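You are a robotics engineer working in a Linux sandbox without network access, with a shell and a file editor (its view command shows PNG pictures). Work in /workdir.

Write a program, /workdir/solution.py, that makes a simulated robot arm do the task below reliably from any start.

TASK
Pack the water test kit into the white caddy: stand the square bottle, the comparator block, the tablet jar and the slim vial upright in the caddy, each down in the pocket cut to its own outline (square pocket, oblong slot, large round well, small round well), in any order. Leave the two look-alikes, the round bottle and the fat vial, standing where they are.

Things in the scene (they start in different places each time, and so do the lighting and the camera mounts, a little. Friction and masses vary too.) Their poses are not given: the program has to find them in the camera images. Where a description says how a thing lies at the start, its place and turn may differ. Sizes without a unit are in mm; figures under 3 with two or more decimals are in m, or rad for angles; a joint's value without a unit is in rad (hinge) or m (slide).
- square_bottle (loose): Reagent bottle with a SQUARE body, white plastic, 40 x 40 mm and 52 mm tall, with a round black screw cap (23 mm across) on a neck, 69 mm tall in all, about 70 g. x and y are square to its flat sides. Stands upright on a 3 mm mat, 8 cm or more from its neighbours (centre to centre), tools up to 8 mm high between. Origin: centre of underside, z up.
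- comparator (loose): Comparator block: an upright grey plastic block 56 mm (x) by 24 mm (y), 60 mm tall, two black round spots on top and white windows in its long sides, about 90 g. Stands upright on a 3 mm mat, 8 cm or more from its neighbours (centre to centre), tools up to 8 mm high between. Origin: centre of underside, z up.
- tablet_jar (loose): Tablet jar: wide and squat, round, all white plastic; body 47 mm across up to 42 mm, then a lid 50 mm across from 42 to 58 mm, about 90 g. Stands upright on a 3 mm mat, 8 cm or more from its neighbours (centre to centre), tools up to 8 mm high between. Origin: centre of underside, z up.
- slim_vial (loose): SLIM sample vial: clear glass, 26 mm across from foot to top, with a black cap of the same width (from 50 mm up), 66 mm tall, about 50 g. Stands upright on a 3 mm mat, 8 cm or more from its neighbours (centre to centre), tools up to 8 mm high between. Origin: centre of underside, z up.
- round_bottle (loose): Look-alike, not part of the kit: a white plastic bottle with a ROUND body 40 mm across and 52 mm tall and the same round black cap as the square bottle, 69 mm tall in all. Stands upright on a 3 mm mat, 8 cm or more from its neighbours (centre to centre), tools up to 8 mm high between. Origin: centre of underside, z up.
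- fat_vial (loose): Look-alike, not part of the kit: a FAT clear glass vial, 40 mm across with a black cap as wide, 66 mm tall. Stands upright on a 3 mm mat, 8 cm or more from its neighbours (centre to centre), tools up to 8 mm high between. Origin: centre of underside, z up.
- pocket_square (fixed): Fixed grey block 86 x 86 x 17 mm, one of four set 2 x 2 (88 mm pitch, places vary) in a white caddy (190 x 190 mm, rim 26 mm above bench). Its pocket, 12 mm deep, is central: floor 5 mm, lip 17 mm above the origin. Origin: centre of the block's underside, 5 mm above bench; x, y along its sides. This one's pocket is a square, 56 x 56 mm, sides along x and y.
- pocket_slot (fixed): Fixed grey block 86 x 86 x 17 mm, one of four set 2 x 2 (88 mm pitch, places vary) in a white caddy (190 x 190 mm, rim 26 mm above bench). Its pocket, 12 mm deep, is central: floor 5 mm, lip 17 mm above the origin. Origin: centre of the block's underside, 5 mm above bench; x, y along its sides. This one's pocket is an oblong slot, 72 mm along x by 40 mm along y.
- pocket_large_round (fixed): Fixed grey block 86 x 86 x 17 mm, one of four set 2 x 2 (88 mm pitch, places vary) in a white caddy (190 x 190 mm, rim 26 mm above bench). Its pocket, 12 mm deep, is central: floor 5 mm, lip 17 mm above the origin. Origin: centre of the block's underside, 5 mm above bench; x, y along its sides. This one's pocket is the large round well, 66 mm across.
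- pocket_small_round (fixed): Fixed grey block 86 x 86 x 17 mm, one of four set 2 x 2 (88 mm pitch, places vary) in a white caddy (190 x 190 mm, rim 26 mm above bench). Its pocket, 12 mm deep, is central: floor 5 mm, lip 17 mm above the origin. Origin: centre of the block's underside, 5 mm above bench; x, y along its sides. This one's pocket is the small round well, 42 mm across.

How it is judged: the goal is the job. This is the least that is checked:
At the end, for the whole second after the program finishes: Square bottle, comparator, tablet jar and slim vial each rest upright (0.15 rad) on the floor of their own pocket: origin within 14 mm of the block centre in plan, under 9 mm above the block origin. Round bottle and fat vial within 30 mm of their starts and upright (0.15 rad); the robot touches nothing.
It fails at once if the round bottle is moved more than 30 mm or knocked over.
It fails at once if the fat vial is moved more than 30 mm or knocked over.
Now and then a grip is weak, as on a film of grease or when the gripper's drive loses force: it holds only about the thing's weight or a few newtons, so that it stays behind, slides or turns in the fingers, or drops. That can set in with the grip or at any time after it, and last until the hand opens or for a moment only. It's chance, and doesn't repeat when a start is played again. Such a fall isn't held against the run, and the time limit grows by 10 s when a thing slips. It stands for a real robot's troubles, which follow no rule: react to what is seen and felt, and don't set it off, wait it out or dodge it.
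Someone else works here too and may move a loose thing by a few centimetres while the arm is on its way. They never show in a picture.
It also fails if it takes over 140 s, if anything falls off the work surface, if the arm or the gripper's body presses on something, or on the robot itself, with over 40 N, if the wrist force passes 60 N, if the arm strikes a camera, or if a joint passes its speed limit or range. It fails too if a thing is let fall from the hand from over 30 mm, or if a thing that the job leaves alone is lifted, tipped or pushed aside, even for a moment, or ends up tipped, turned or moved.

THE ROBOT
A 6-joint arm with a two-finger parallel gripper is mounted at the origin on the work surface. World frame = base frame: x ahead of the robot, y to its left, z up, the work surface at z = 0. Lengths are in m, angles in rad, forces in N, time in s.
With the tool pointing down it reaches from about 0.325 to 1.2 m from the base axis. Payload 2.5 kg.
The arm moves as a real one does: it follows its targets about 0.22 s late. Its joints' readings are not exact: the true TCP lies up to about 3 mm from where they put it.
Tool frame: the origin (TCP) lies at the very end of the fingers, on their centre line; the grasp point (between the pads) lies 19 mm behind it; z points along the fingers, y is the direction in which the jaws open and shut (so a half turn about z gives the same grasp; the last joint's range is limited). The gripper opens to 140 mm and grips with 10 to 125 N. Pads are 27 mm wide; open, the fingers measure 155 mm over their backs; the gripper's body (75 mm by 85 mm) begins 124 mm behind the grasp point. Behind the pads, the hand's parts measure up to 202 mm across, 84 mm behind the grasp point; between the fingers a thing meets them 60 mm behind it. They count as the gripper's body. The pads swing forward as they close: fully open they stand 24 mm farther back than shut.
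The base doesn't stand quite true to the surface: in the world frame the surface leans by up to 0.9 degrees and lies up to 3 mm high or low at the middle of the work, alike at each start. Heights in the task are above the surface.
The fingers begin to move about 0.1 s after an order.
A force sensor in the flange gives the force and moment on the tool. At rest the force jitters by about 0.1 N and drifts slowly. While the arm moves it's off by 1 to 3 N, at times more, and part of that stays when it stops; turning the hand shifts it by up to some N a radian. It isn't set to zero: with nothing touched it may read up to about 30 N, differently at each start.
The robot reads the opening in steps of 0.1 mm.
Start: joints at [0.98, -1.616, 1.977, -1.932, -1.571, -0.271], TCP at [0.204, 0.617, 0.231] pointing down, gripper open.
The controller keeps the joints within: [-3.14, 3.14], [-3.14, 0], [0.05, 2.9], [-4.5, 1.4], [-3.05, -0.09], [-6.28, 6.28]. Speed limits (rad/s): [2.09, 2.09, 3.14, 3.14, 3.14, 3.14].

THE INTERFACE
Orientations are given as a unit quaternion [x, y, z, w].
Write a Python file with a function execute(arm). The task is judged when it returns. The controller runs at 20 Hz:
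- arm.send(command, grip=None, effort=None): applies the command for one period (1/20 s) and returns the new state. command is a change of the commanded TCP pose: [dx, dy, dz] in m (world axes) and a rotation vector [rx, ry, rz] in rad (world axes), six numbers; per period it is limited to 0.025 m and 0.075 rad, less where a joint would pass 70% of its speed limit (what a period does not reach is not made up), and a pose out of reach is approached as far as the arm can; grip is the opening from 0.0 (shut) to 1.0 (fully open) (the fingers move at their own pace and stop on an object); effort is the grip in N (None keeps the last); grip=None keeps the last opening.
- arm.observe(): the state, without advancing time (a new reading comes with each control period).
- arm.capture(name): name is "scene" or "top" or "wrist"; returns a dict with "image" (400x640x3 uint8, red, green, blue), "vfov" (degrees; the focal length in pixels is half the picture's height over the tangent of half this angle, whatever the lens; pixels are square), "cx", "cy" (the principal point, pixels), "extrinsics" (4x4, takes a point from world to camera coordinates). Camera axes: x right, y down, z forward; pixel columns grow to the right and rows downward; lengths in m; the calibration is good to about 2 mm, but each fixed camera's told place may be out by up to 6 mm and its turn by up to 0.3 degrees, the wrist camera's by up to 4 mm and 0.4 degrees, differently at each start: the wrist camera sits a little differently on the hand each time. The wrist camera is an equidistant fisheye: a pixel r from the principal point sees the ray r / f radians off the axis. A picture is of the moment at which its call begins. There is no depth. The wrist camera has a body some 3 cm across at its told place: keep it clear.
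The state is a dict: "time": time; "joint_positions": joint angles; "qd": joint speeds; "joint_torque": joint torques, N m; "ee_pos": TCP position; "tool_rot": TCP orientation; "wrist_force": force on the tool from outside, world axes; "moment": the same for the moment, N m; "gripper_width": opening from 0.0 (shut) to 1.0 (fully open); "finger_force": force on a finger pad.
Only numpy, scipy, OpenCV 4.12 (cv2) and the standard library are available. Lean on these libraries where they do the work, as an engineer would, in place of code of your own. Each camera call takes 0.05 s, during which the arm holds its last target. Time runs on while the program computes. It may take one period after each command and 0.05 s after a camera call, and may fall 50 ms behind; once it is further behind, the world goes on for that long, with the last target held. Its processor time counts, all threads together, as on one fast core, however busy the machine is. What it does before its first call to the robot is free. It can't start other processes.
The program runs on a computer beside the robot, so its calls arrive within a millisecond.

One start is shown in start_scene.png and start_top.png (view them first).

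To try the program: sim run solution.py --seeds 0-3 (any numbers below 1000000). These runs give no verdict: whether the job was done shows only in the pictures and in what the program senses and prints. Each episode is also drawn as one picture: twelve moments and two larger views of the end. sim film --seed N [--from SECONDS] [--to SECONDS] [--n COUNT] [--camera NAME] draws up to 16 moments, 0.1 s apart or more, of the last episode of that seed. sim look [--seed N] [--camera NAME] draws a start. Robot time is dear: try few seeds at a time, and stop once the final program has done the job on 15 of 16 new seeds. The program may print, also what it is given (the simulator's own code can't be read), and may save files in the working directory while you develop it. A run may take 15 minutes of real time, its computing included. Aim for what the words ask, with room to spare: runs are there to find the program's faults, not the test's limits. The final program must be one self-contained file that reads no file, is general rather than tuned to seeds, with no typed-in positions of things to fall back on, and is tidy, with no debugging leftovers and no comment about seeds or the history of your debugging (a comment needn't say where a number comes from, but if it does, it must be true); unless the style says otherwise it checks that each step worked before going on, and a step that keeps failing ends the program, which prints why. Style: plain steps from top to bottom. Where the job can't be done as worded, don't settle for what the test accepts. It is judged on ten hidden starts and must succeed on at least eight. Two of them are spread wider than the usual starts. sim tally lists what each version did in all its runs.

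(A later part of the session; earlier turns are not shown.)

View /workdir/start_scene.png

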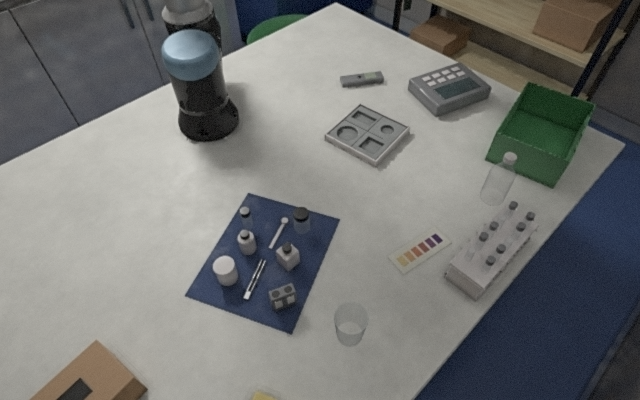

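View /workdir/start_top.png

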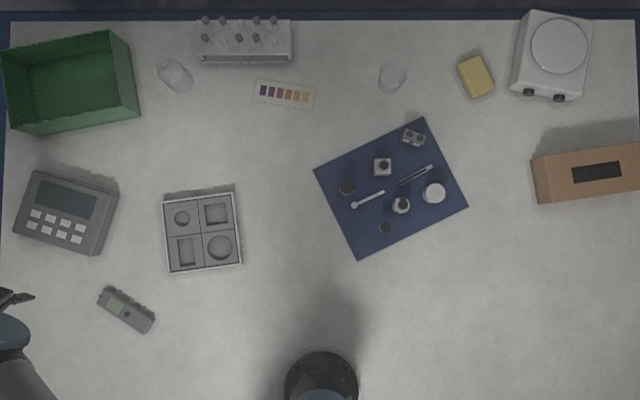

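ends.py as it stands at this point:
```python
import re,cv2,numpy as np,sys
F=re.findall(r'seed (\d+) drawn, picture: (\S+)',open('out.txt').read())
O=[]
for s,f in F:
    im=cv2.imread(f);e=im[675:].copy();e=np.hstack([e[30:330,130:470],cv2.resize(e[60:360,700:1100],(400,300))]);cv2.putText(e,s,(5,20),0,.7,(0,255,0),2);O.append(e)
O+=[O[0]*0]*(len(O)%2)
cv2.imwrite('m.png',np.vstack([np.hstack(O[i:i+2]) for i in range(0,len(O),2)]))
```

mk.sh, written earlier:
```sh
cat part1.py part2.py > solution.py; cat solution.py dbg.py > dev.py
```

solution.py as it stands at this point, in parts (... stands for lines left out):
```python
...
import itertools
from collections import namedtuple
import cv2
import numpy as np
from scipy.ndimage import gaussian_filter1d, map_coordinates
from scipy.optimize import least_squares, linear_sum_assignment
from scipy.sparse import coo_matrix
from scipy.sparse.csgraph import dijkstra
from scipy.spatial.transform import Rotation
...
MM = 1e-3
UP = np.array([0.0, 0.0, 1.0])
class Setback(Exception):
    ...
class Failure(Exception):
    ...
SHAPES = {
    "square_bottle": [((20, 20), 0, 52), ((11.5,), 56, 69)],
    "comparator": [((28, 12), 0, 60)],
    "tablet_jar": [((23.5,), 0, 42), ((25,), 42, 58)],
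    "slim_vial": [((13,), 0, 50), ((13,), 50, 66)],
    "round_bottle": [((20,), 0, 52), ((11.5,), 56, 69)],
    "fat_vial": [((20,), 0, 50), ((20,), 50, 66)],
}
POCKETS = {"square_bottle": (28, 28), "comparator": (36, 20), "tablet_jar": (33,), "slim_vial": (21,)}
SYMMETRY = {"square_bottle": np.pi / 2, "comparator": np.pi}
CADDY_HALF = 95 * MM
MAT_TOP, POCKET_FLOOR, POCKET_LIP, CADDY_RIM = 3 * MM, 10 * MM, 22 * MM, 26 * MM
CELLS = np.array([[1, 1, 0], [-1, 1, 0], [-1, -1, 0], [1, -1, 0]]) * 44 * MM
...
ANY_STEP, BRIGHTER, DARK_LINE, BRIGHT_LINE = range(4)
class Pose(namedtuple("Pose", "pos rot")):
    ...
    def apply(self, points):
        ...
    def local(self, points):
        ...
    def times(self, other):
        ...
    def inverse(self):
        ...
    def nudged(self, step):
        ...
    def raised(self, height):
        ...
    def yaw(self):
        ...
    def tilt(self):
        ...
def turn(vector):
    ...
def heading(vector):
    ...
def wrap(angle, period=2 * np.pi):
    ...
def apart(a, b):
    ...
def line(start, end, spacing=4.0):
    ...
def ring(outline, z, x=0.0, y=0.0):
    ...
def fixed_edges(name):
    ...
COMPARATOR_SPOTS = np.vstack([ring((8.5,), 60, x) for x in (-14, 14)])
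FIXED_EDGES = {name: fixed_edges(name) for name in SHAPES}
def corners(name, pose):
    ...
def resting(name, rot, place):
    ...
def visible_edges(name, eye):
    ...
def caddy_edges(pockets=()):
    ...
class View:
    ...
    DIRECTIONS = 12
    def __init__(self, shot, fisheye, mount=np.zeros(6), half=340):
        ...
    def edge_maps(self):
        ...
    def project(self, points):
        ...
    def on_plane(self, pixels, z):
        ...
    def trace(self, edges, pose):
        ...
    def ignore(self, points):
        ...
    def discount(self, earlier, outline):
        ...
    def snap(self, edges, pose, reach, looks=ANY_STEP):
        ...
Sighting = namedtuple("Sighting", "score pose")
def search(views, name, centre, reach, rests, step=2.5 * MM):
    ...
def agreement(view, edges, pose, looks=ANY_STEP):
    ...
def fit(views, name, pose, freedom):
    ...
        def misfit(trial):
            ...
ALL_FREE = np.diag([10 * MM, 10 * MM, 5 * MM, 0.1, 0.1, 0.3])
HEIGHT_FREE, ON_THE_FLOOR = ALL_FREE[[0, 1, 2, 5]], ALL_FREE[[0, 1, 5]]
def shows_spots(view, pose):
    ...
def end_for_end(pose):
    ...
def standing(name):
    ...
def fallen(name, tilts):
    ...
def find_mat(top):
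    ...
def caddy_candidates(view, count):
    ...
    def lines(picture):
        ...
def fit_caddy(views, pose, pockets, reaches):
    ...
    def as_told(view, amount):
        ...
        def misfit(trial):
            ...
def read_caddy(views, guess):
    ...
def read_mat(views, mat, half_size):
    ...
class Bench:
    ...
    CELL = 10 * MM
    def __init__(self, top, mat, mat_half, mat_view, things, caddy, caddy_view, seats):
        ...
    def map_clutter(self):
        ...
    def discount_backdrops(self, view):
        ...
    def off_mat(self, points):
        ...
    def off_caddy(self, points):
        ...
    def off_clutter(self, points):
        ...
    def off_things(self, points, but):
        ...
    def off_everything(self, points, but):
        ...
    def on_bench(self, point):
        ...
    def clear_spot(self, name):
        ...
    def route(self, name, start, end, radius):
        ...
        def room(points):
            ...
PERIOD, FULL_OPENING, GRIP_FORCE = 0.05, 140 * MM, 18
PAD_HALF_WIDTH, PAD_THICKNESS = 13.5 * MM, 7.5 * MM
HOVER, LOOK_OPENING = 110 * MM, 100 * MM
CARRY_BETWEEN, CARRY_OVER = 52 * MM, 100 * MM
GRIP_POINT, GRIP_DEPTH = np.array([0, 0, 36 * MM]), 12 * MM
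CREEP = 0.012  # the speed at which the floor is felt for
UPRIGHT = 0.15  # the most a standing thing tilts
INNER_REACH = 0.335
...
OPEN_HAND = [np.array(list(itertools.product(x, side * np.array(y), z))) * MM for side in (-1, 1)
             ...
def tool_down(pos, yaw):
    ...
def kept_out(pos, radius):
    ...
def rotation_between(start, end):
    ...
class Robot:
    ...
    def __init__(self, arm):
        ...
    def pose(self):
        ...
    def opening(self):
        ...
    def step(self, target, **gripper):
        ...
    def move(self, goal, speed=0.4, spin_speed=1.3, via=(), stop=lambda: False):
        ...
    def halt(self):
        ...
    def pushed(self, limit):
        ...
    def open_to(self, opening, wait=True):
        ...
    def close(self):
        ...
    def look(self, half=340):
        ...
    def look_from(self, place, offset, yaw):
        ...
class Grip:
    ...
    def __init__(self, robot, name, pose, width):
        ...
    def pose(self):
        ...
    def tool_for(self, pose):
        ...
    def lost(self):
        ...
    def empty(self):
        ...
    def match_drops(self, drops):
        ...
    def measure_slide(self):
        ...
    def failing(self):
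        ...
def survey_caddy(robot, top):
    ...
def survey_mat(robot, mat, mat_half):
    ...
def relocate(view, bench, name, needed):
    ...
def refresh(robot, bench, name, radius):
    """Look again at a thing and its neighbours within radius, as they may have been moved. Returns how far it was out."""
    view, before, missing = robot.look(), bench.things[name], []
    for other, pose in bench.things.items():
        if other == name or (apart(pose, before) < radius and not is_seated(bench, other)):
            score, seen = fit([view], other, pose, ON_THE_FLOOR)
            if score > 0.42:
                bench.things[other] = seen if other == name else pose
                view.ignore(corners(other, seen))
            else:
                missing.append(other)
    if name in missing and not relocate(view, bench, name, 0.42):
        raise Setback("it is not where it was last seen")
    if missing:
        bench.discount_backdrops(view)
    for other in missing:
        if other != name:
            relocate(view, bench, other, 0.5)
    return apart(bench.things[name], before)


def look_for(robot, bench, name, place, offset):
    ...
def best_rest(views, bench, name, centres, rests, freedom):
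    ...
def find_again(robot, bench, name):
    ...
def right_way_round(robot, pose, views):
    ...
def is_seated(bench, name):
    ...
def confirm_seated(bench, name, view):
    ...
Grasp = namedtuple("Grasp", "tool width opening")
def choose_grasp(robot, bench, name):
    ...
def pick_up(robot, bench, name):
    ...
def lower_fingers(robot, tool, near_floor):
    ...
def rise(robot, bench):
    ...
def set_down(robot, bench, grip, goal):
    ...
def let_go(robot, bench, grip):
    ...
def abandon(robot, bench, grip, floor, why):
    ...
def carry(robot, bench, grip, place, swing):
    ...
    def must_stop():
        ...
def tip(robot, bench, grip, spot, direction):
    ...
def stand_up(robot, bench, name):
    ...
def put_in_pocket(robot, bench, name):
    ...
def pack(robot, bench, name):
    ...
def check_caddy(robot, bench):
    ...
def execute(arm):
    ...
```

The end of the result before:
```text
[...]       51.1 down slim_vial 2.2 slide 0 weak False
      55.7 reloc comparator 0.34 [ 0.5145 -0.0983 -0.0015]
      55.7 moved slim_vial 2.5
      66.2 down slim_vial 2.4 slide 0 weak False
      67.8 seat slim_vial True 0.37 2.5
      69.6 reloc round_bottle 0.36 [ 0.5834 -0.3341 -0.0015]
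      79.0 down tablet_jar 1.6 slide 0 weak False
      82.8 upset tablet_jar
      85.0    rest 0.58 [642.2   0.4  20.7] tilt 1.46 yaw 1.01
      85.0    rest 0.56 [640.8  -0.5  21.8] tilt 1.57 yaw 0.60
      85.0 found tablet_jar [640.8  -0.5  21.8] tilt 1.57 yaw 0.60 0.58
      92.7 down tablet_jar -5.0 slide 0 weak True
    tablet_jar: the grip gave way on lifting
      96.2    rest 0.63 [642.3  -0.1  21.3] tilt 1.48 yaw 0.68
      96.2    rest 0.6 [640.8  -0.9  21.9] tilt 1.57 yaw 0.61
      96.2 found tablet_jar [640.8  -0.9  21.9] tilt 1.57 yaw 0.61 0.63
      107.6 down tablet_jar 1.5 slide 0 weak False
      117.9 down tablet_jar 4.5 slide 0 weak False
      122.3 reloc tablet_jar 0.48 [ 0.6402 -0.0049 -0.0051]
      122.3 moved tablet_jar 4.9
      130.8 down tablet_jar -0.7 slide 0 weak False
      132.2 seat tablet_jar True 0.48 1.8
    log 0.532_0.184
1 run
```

```bash
cd /workdir; python3 - <<'E'
s=open('part2.py').read()
a=s.index("    if name in missing and not relocate");b=s.index("    return apart(bench.things[name], before)")
s=s[:a]+'''    found = name not in missing or relocate(view, bench, name, 0.42)
    if missing:
        bench.discount_backdrops(view)
    for other in missing:
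        if other != name:
            relocate(view, bench, other, 0.5)
    if not (found or relocate(view, bench, name, 0.42)):
        raise Setback("it is not where it was last seen")
'''+s[b:]
open('part2.py','w').write(s)
E
sh mk.sh; python3 -m pyflakes solution.py; sim run solution.py --seeds 1000-1007 > out.txt; grep -v -e drawn -e 'in its pocket$' -e printed out.txt; python3 ends.py
```

View /workdir/m.png

```text
seed 1000: ran (62.74 s, 3.09 s of it while the program computed)
  peaks (forces smoothed over 0.04 s; joint_speed as a share of its limit): {'wrist_N': 22.34, 'joint_speed': 0.44}
    the kit is packed
seed 1001: ran (73.17 s, 4.02 s of it while the program computed)
  peaks (forces smoothed over 0.04 s; joint_speed as a share of its limit): {'wrist_N': 17.17, 'joint_speed': 0.61}
    comparator: the grip gave way or the thing was knocked while being carried
    the kit is packed
seed 1002: ran (79.09 s, 3.84 s of it while the program computed)
  peaks (forces smoothed over 0.04 s; joint_speed as a share of its limit): {'wrist_N': 24.04, 'joint_speed': 0.47}
    slim_vial: the grip gave way or the thing was knocked while being carried
    the kit is packed
seed 1003: ran (67.07 s, 2.97 s of it while the program computed)
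  peaks (forces smoothed over 0.04 s; joint_speed as a share of its limit): {'wrist_N': 21.8, 'joint_speed': 0.62}
    the kit is packed
seed 1004: ran (78.68 s, 3.98 s of it while the program computed)
  peaks (forces smoothed over 0.04 s; joint_speed as a share of its limit): {'wrist_N': 25.54, 'joint_speed': 0.56}
    tablet_jar: the grip gave way or the thing was knocked while being carried
    the kit is packed
seed 1005: ran (70.28 s, 2.92 s of it while the program computed)
  peaks (forces smoothed over 0.04 s; joint_speed as a share of its limit): {'wrist_N': 24.72, 'joint_speed': 0.48}
    the kit is packed
seed 1006: ran (85.18 s, 4.88 s of it while the program computed)
  peaks (forces smoothed over 0.04 s; joint_speed as a share of its limit): {'wrist_N': 22.08, 'joint_speed': 0.5}
    slim_vial: the grip gave way on lifting
    slim_vial: the grip gave way on lifting
    the kit is packed
seed 1007: ran (74.77 s, 3.92 s of it while the program computed)
  peaks (forces smoothed over 0.04 s; joint_speed as a share of its limit): {'wrist_N': 17.48, 'joint_speed': 0.47}
    tablet_jar: the grip gave way on lifting
    the kit is packed
8 run
```

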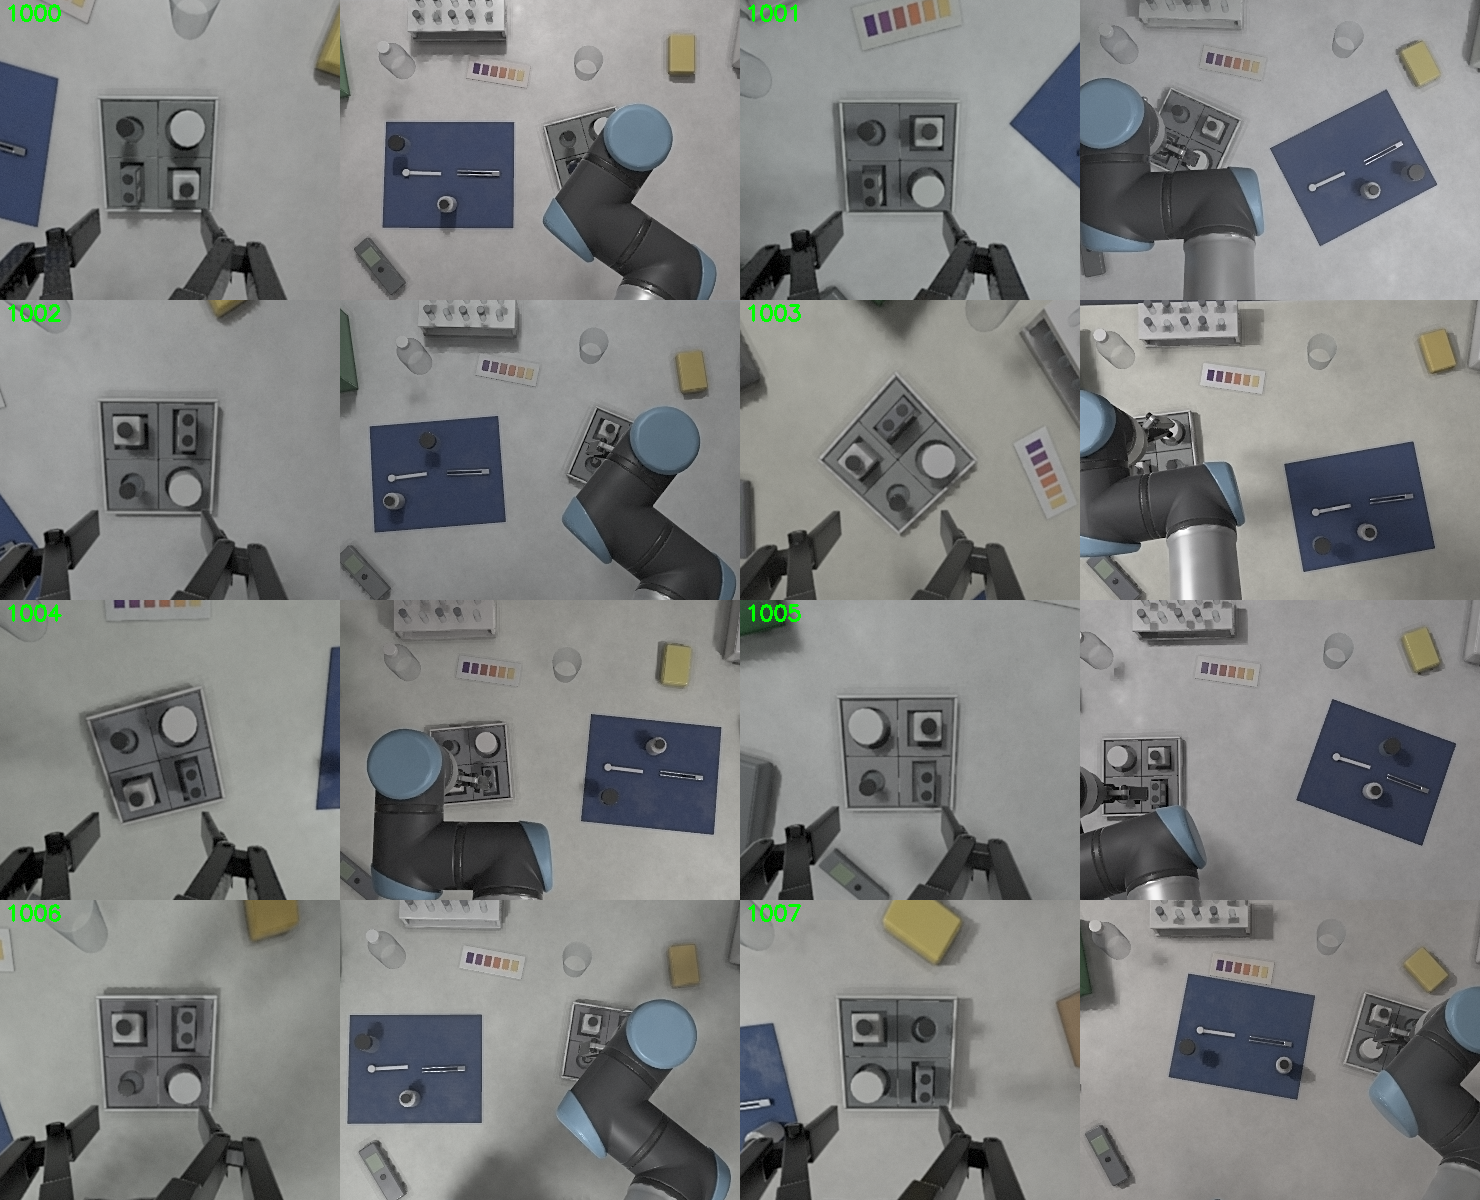

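```bash
cd /workdir; cp out.txt outA.txt; sim run solution.py --seeds 1008-1015 > out.txt; grep -v -e drawn -e 'in its pocket$' -e printed out.txt; python3 ends.py; grep -A7 -E 'seed 100[124]: ran' outA.txt | grep -v peaks; grep -c 'may not be' outA.txt out.txt
```

View /workdir/m.png

```text
seed 1008: ran (65.41 s, 3.41 s of it while the program computed)
  peaks (forces smoothed over 0.04 s; joint_speed as a share of its limit): {'wrist_N': 19.13, 'joint_speed': 0.45}
    the kit is packed
seed 1009: ran (69.0 s, 2.95 s of it while the program computed)
  peaks (forces smoothed over 0.04 s; joint_speed as a share of its limit): {'wrist_N': 18.23, 'joint_speed': 0.5}
    the kit is packed
seed 1010: ran (118.71 s, 6.46 s of it while the program computed)
  peaks (forces smoothed over 0.04 s; joint_speed as a share of its limit): {'wrist_N': 24.69, 'joint_speed': 0.44}
    slim_vial: the grip gave way on lifting
    tablet_jar: the grip gave way on lifting
    slim_vial: it is not where it was last seen
    the kit is packed
seed 1011: ran (81.77 s, 4.17 s of it while the program computed)
  peaks (forces smoothed over 0.04 s; joint_speed as a share of its limit): {'wrist_N': 20.05, 'joint_speed': 0.48}
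    slim_vial: the grip gave way or the thing was knocked while being carried
    the kit is packed
seed 1012: ran (65.28 s, 3.67 s of it while the program computed)
  peaks (forces smoothed over 0.04 s; joint_speed as a share of its limit): {'wrist_N': 25.21, 'joint_speed': 0.6}
    the kit is packed
seed 1013: ran (67.18 s, 3.32 s of it while the program computed)
  peaks (forces smoothed over 0.04 s; joint_speed as a share of its limit): {'wrist_N': 23.25, 'joint_speed': 0.48}
    the kit is packed
seed 1014: ran (65.17 s, 3.12 s of it while the program computed)
  peaks (forces smoothed over 0.04 s; joint_speed as a share of its limit): {'wrist_N': 26.79, 'joint_speed': 0.5}
    the kit is packed
seed 1015: ran (67.21 s, 3.76 s of it while the program computed)
  peaks (forces smoothed over 0.04 s; joint_speed as a share of its limit): {'wrist_N': 23.62, 'joint_speed': 0.53}
    the kit is packed
8 run
seed 1001: ran (73.17 s, 4.02 s of it while the program computed)
  printed:
    slim_vial: in its pocket
    comparator: the grip gave way or the thing was knocked while being carried
    comparator: in its pocket
    tablet_jar: in its pocket
    square_bottle: in its pocket
--
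seed 1002: ran (79.09 s, 3.84 s of it while the program computed)
  printed:
    square_bottle: in its pocket
    slim_vial: the grip gave way or the thing was knocked while being carried
    slim_vial: in its pocket
    tablet_jar: in its pocket
    comparator: in its pocket
--
seed 1004: ran (78.68 s, 3.98 s of it while the program computed)
  printed:
    slim_vial: in its pocket
    square_bottle: in its pocket
    comparator: in its pocket
    tablet_jar: the grip gave way or the thing was knocked while being carried
    tablet_jar: in its pocket
outA.txt:0
out.txt:0
```

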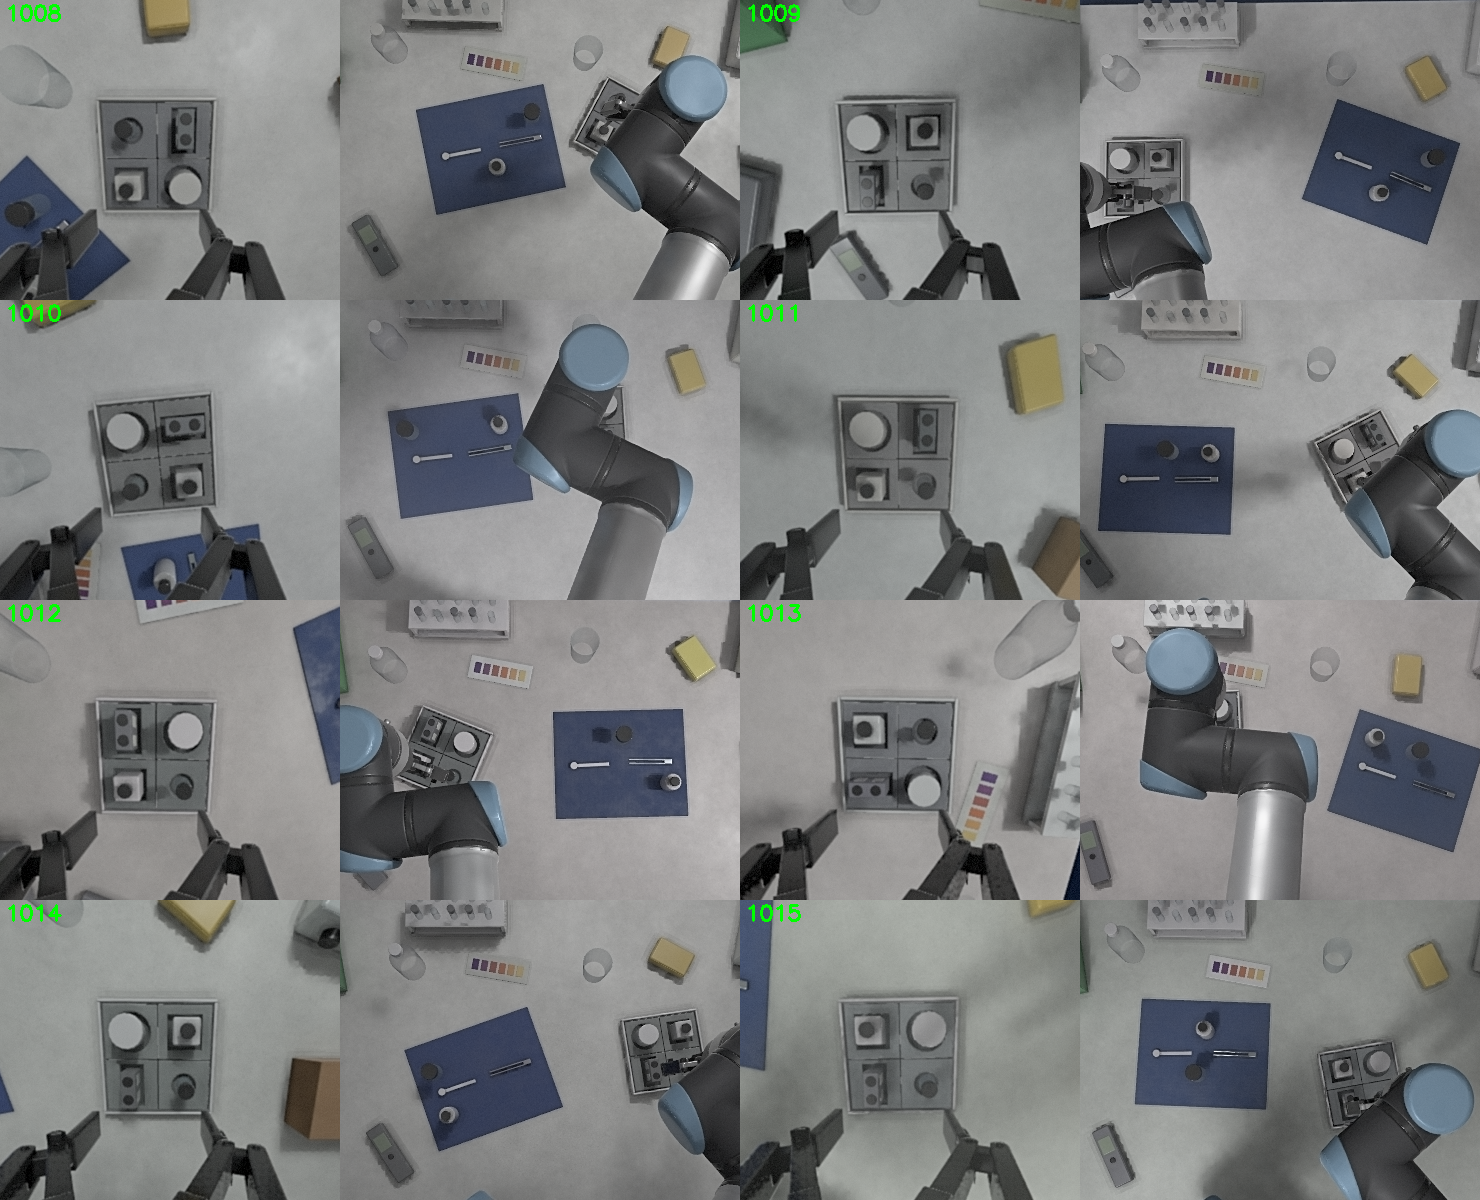

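```bash
cd /workdir; grep -A16 'seed 1010: ran' out.txt; sim film --seed 1010 --from 80 --to 118 --n 16 --camera wrist; sim film --seed 1001 --from 27 --to 35 --n 16 --camera wrist
```

```text
seed 1010: ran (118.71 s, 6.46 s of it while the program computed)
  peaks (forces smoothed over 0.04 s; joint_speed as a share of its limit): {'wrist_N': 24.69, 'joint_speed': 0.44}
  printed:
    square_bottle: in its pocket
    slim_vial: the grip gave way on lifting
    slim_vial: in its pocket
    tablet_jar: the grip gave way on lifting
    tablet_jar: in its pocket
    comparator: in its pocket
    square_bottle: in its pocket
    tablet_jar: in its pocket
    comparator: in its pocket
    slim_vial: it is not where it was last seen
    slim_vial: in its pocket
    the kit is packed
seed 1011: ran (81.77 s, 4.17 s of it while the program computed)
  peaks (forces smoothed over 0.04 s; joint_speed as a share of its limit): {'wrist_N': 20.05, 'joint_speed': 0.48}
picture: /workdir/pics/part_1_1010.png
picture: /workdir/pics/part_2_1001.png
```

View /workdir/pics/part_1_1010.png

View /workdir/pics/part_2_1001.png

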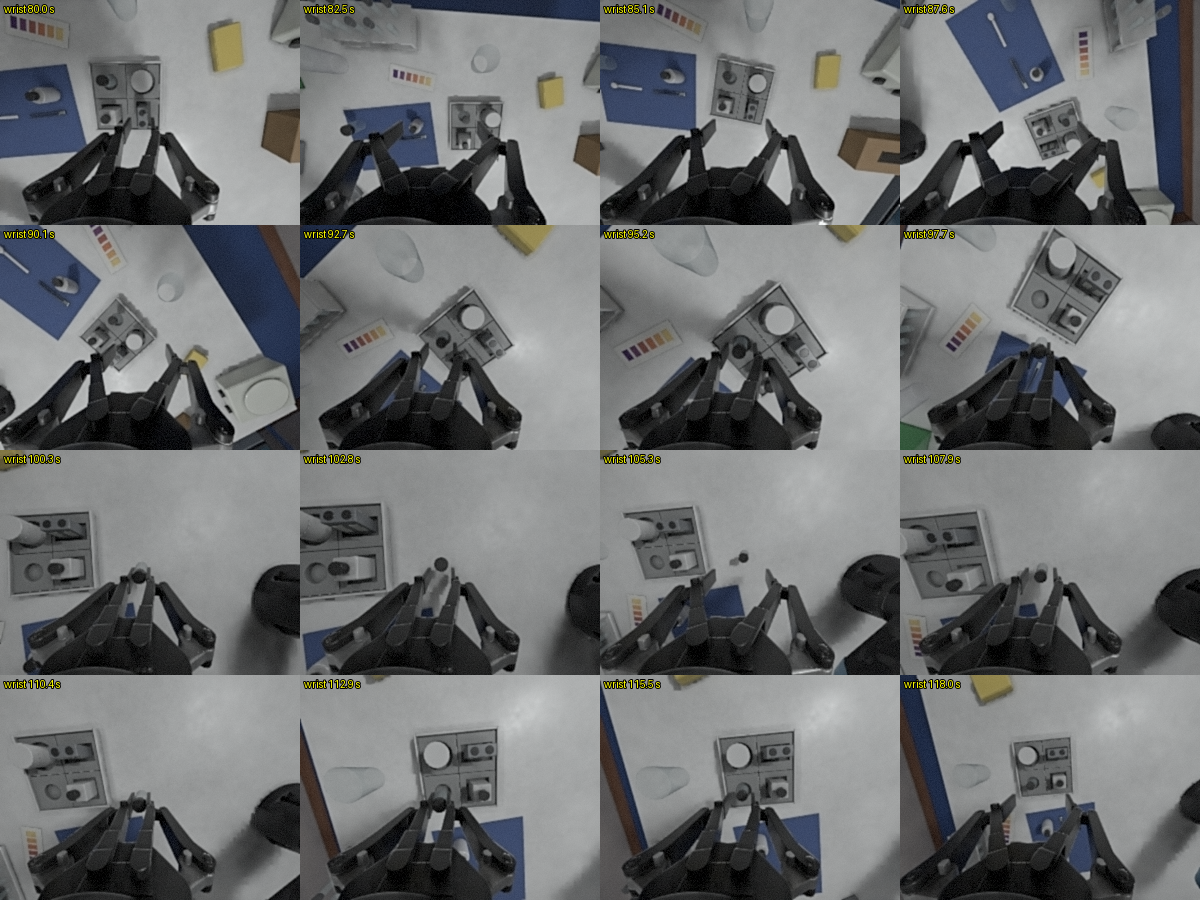

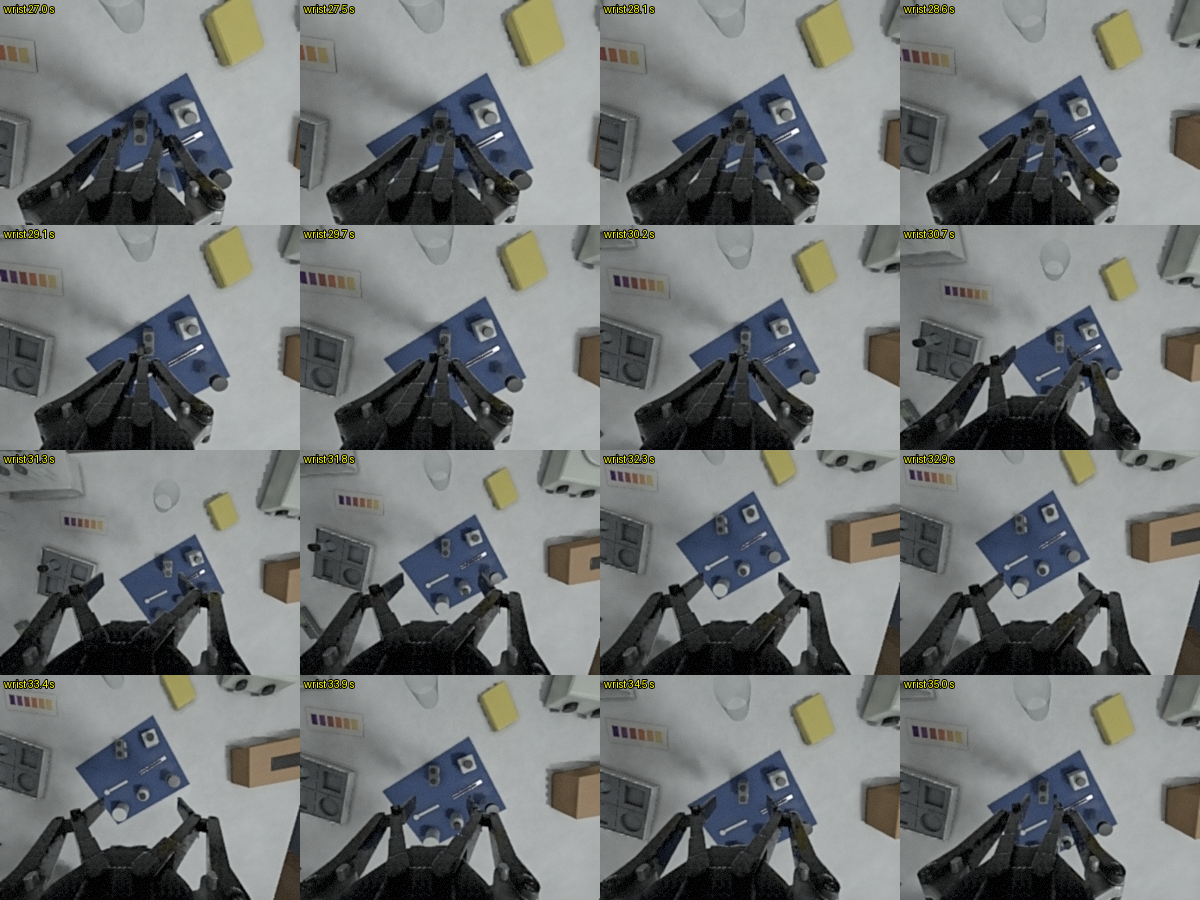

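```bash
cd /workdir; a=$(sim film --seed 1002 --from 27 --to 36 --n 12 --camera wrist|cut -d' ' -f2); b=$(sim film --seed 1004 --from 54 --to 66 --n 12 --camera wrist|cut -d' ' -f2); grep -A8 'seed 1011: ran' out.txt; c=$(sim film --seed 1011 --from 14 --to 80 --n 16 --camera wrist|cut -d' ' -f2); python3 -c "
import cv2,numpy as np
cv2.imwrite('m.png',np.vstack([cv2.imread(f) for f in '$a $b $c'.split()]))"; sim tally | tail -8; grep -n -i -E 'seed|debug|pickle|open\(' solution.py
```

View /workdir/m.png

```text
seed 1011: ran (81.77 s, 4.17 s of it while the program computed)
  peaks (forces smoothed over 0.04 s; joint_speed as a share of its limit): {'wrist_N': 20.05, 'joint_speed': 0.48}
  printed:
    comparator: in its pocket
    slim_vial: the grip gave way or the thing was knocked while being carried
    slim_vial: in its pocket
    tablet_jar: in its pocket
    square_bottle: in its pocket
    the kit is packed
version 8, cadc.py: 3 runs, on seeds 15-17; peak wrist force 18 N, highest fall 5 mm, largest shift of a thing to be left alone 0 mm
version 9, liec.py: 3 runs, on seeds 18-20; peak wrist force 22 N, highest fall 0 mm, largest shift of a thing to be left alone 0 mm
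version 10, dev.py: 8 runs, on seeds 100-107; peak wrist force 27 N, highest fall 0 mm, largest shift of a thing to be left alone 0 mm
version 11, movt.py: 2 runs, on seeds 21-22; peak wrist force 27 N, highest fall 0 mm, largest shift of a thing to be left alone 0 mm
version 12, movt.py: 1 runs, on seeds 23; peak wrist force 24 N, highest fall 0 mm, largest shift of a thing to be left alone 0 mm
version 13, cad.py: 1 runs, on seeds 24; peak wrist force 21 N, highest fall 4 mm, largest shift of a thing to be left alone 0 mm
version 14, lie.py: 1 runs, on seeds 25; peak wrist force 36 N, highest fall 0 mm, largest shift of a thing to be left alone 0 mm
version 15, solution.py as it stands: 16 runs, on seeds 1000-1015; peak wrist force 27 N, highest fall 18 mm, largest shift of a thing to be left alone 0 mm
```

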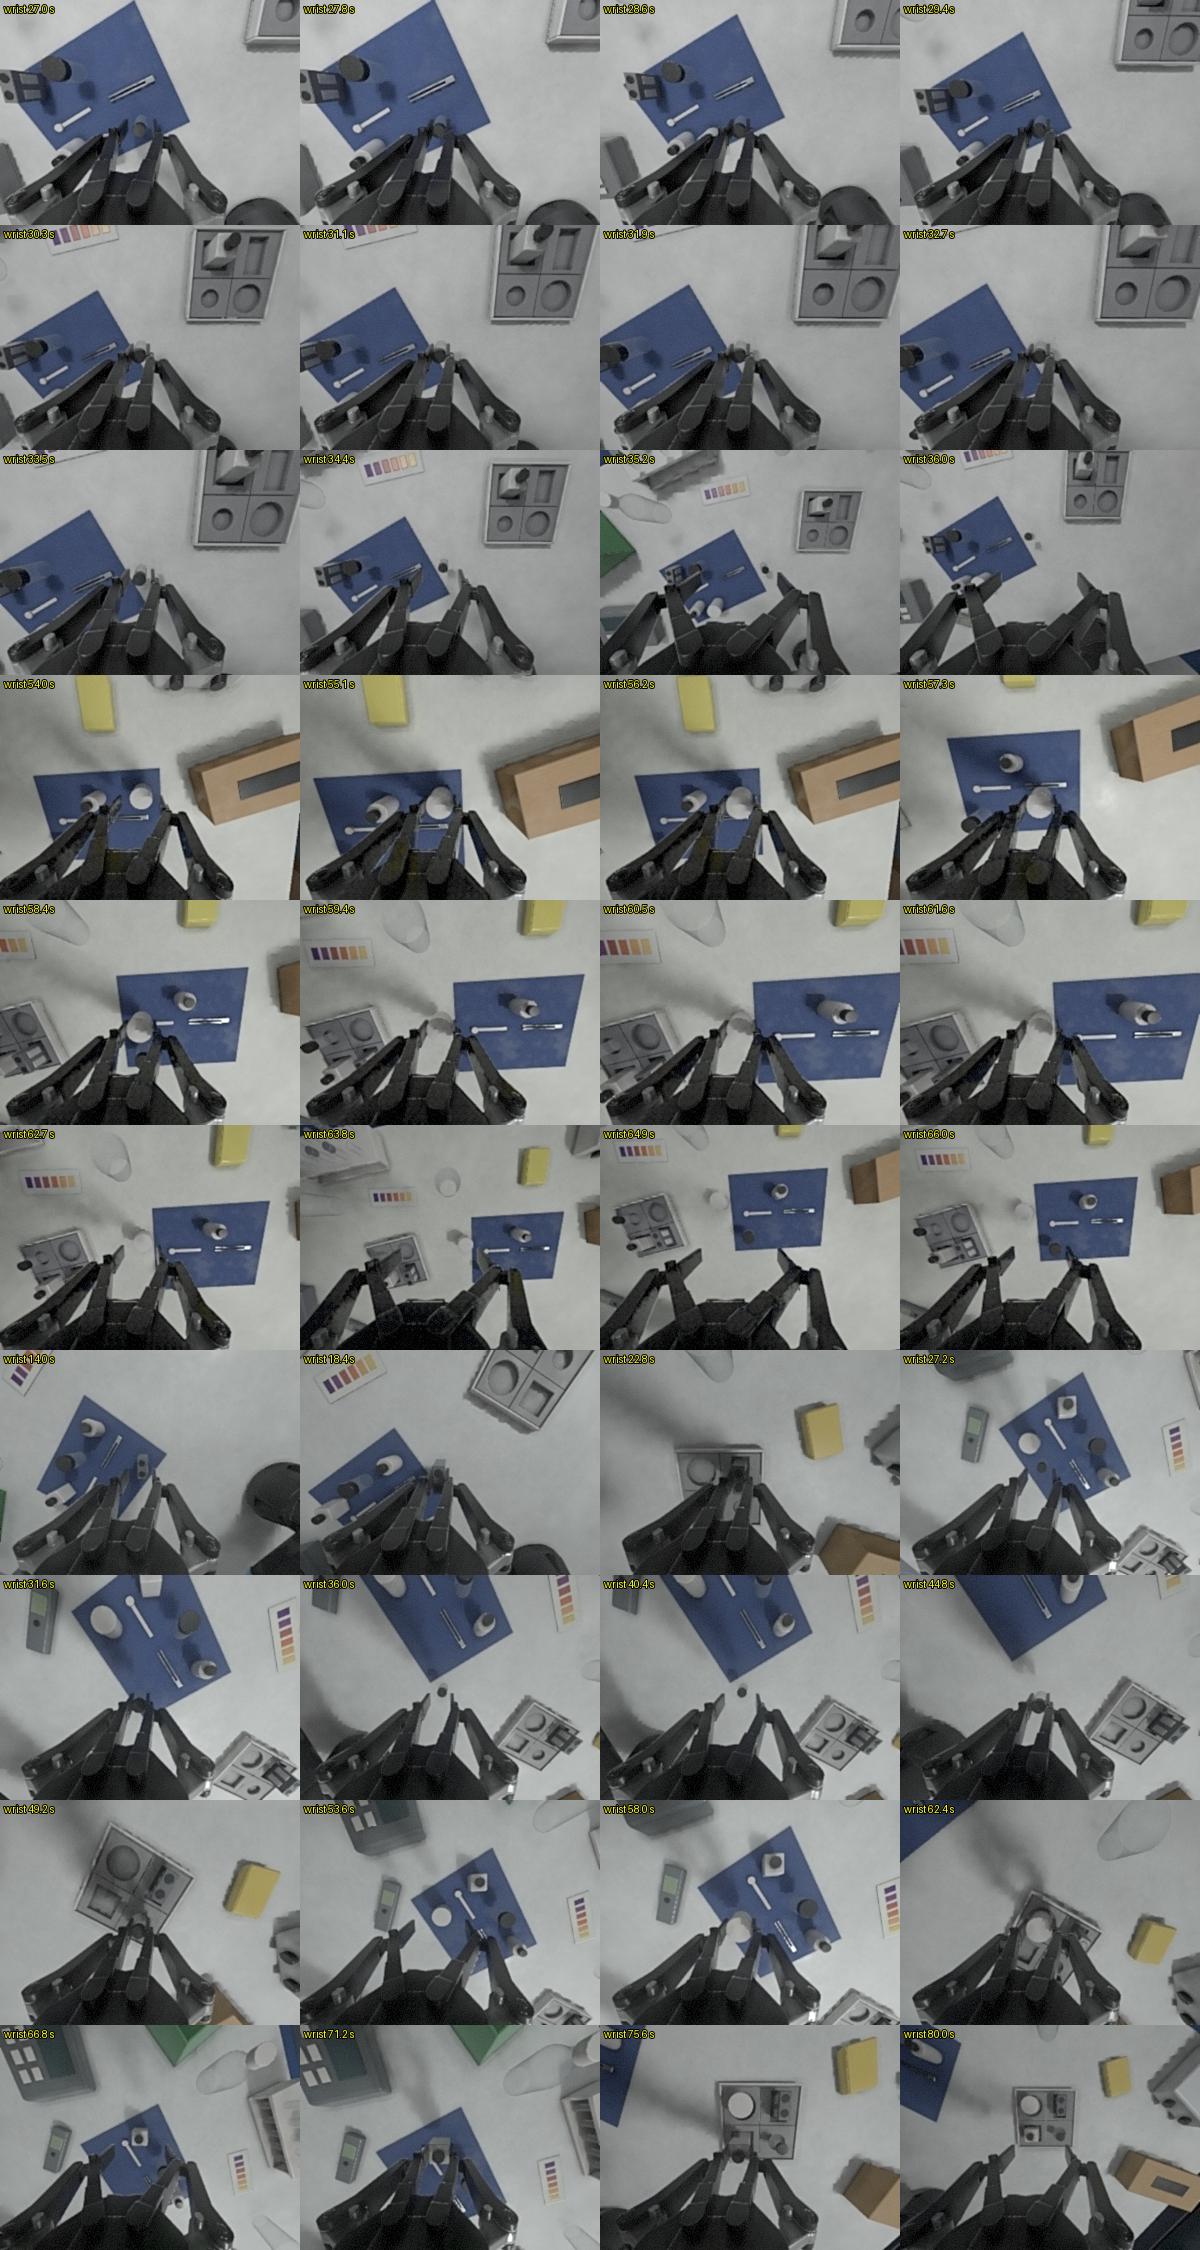

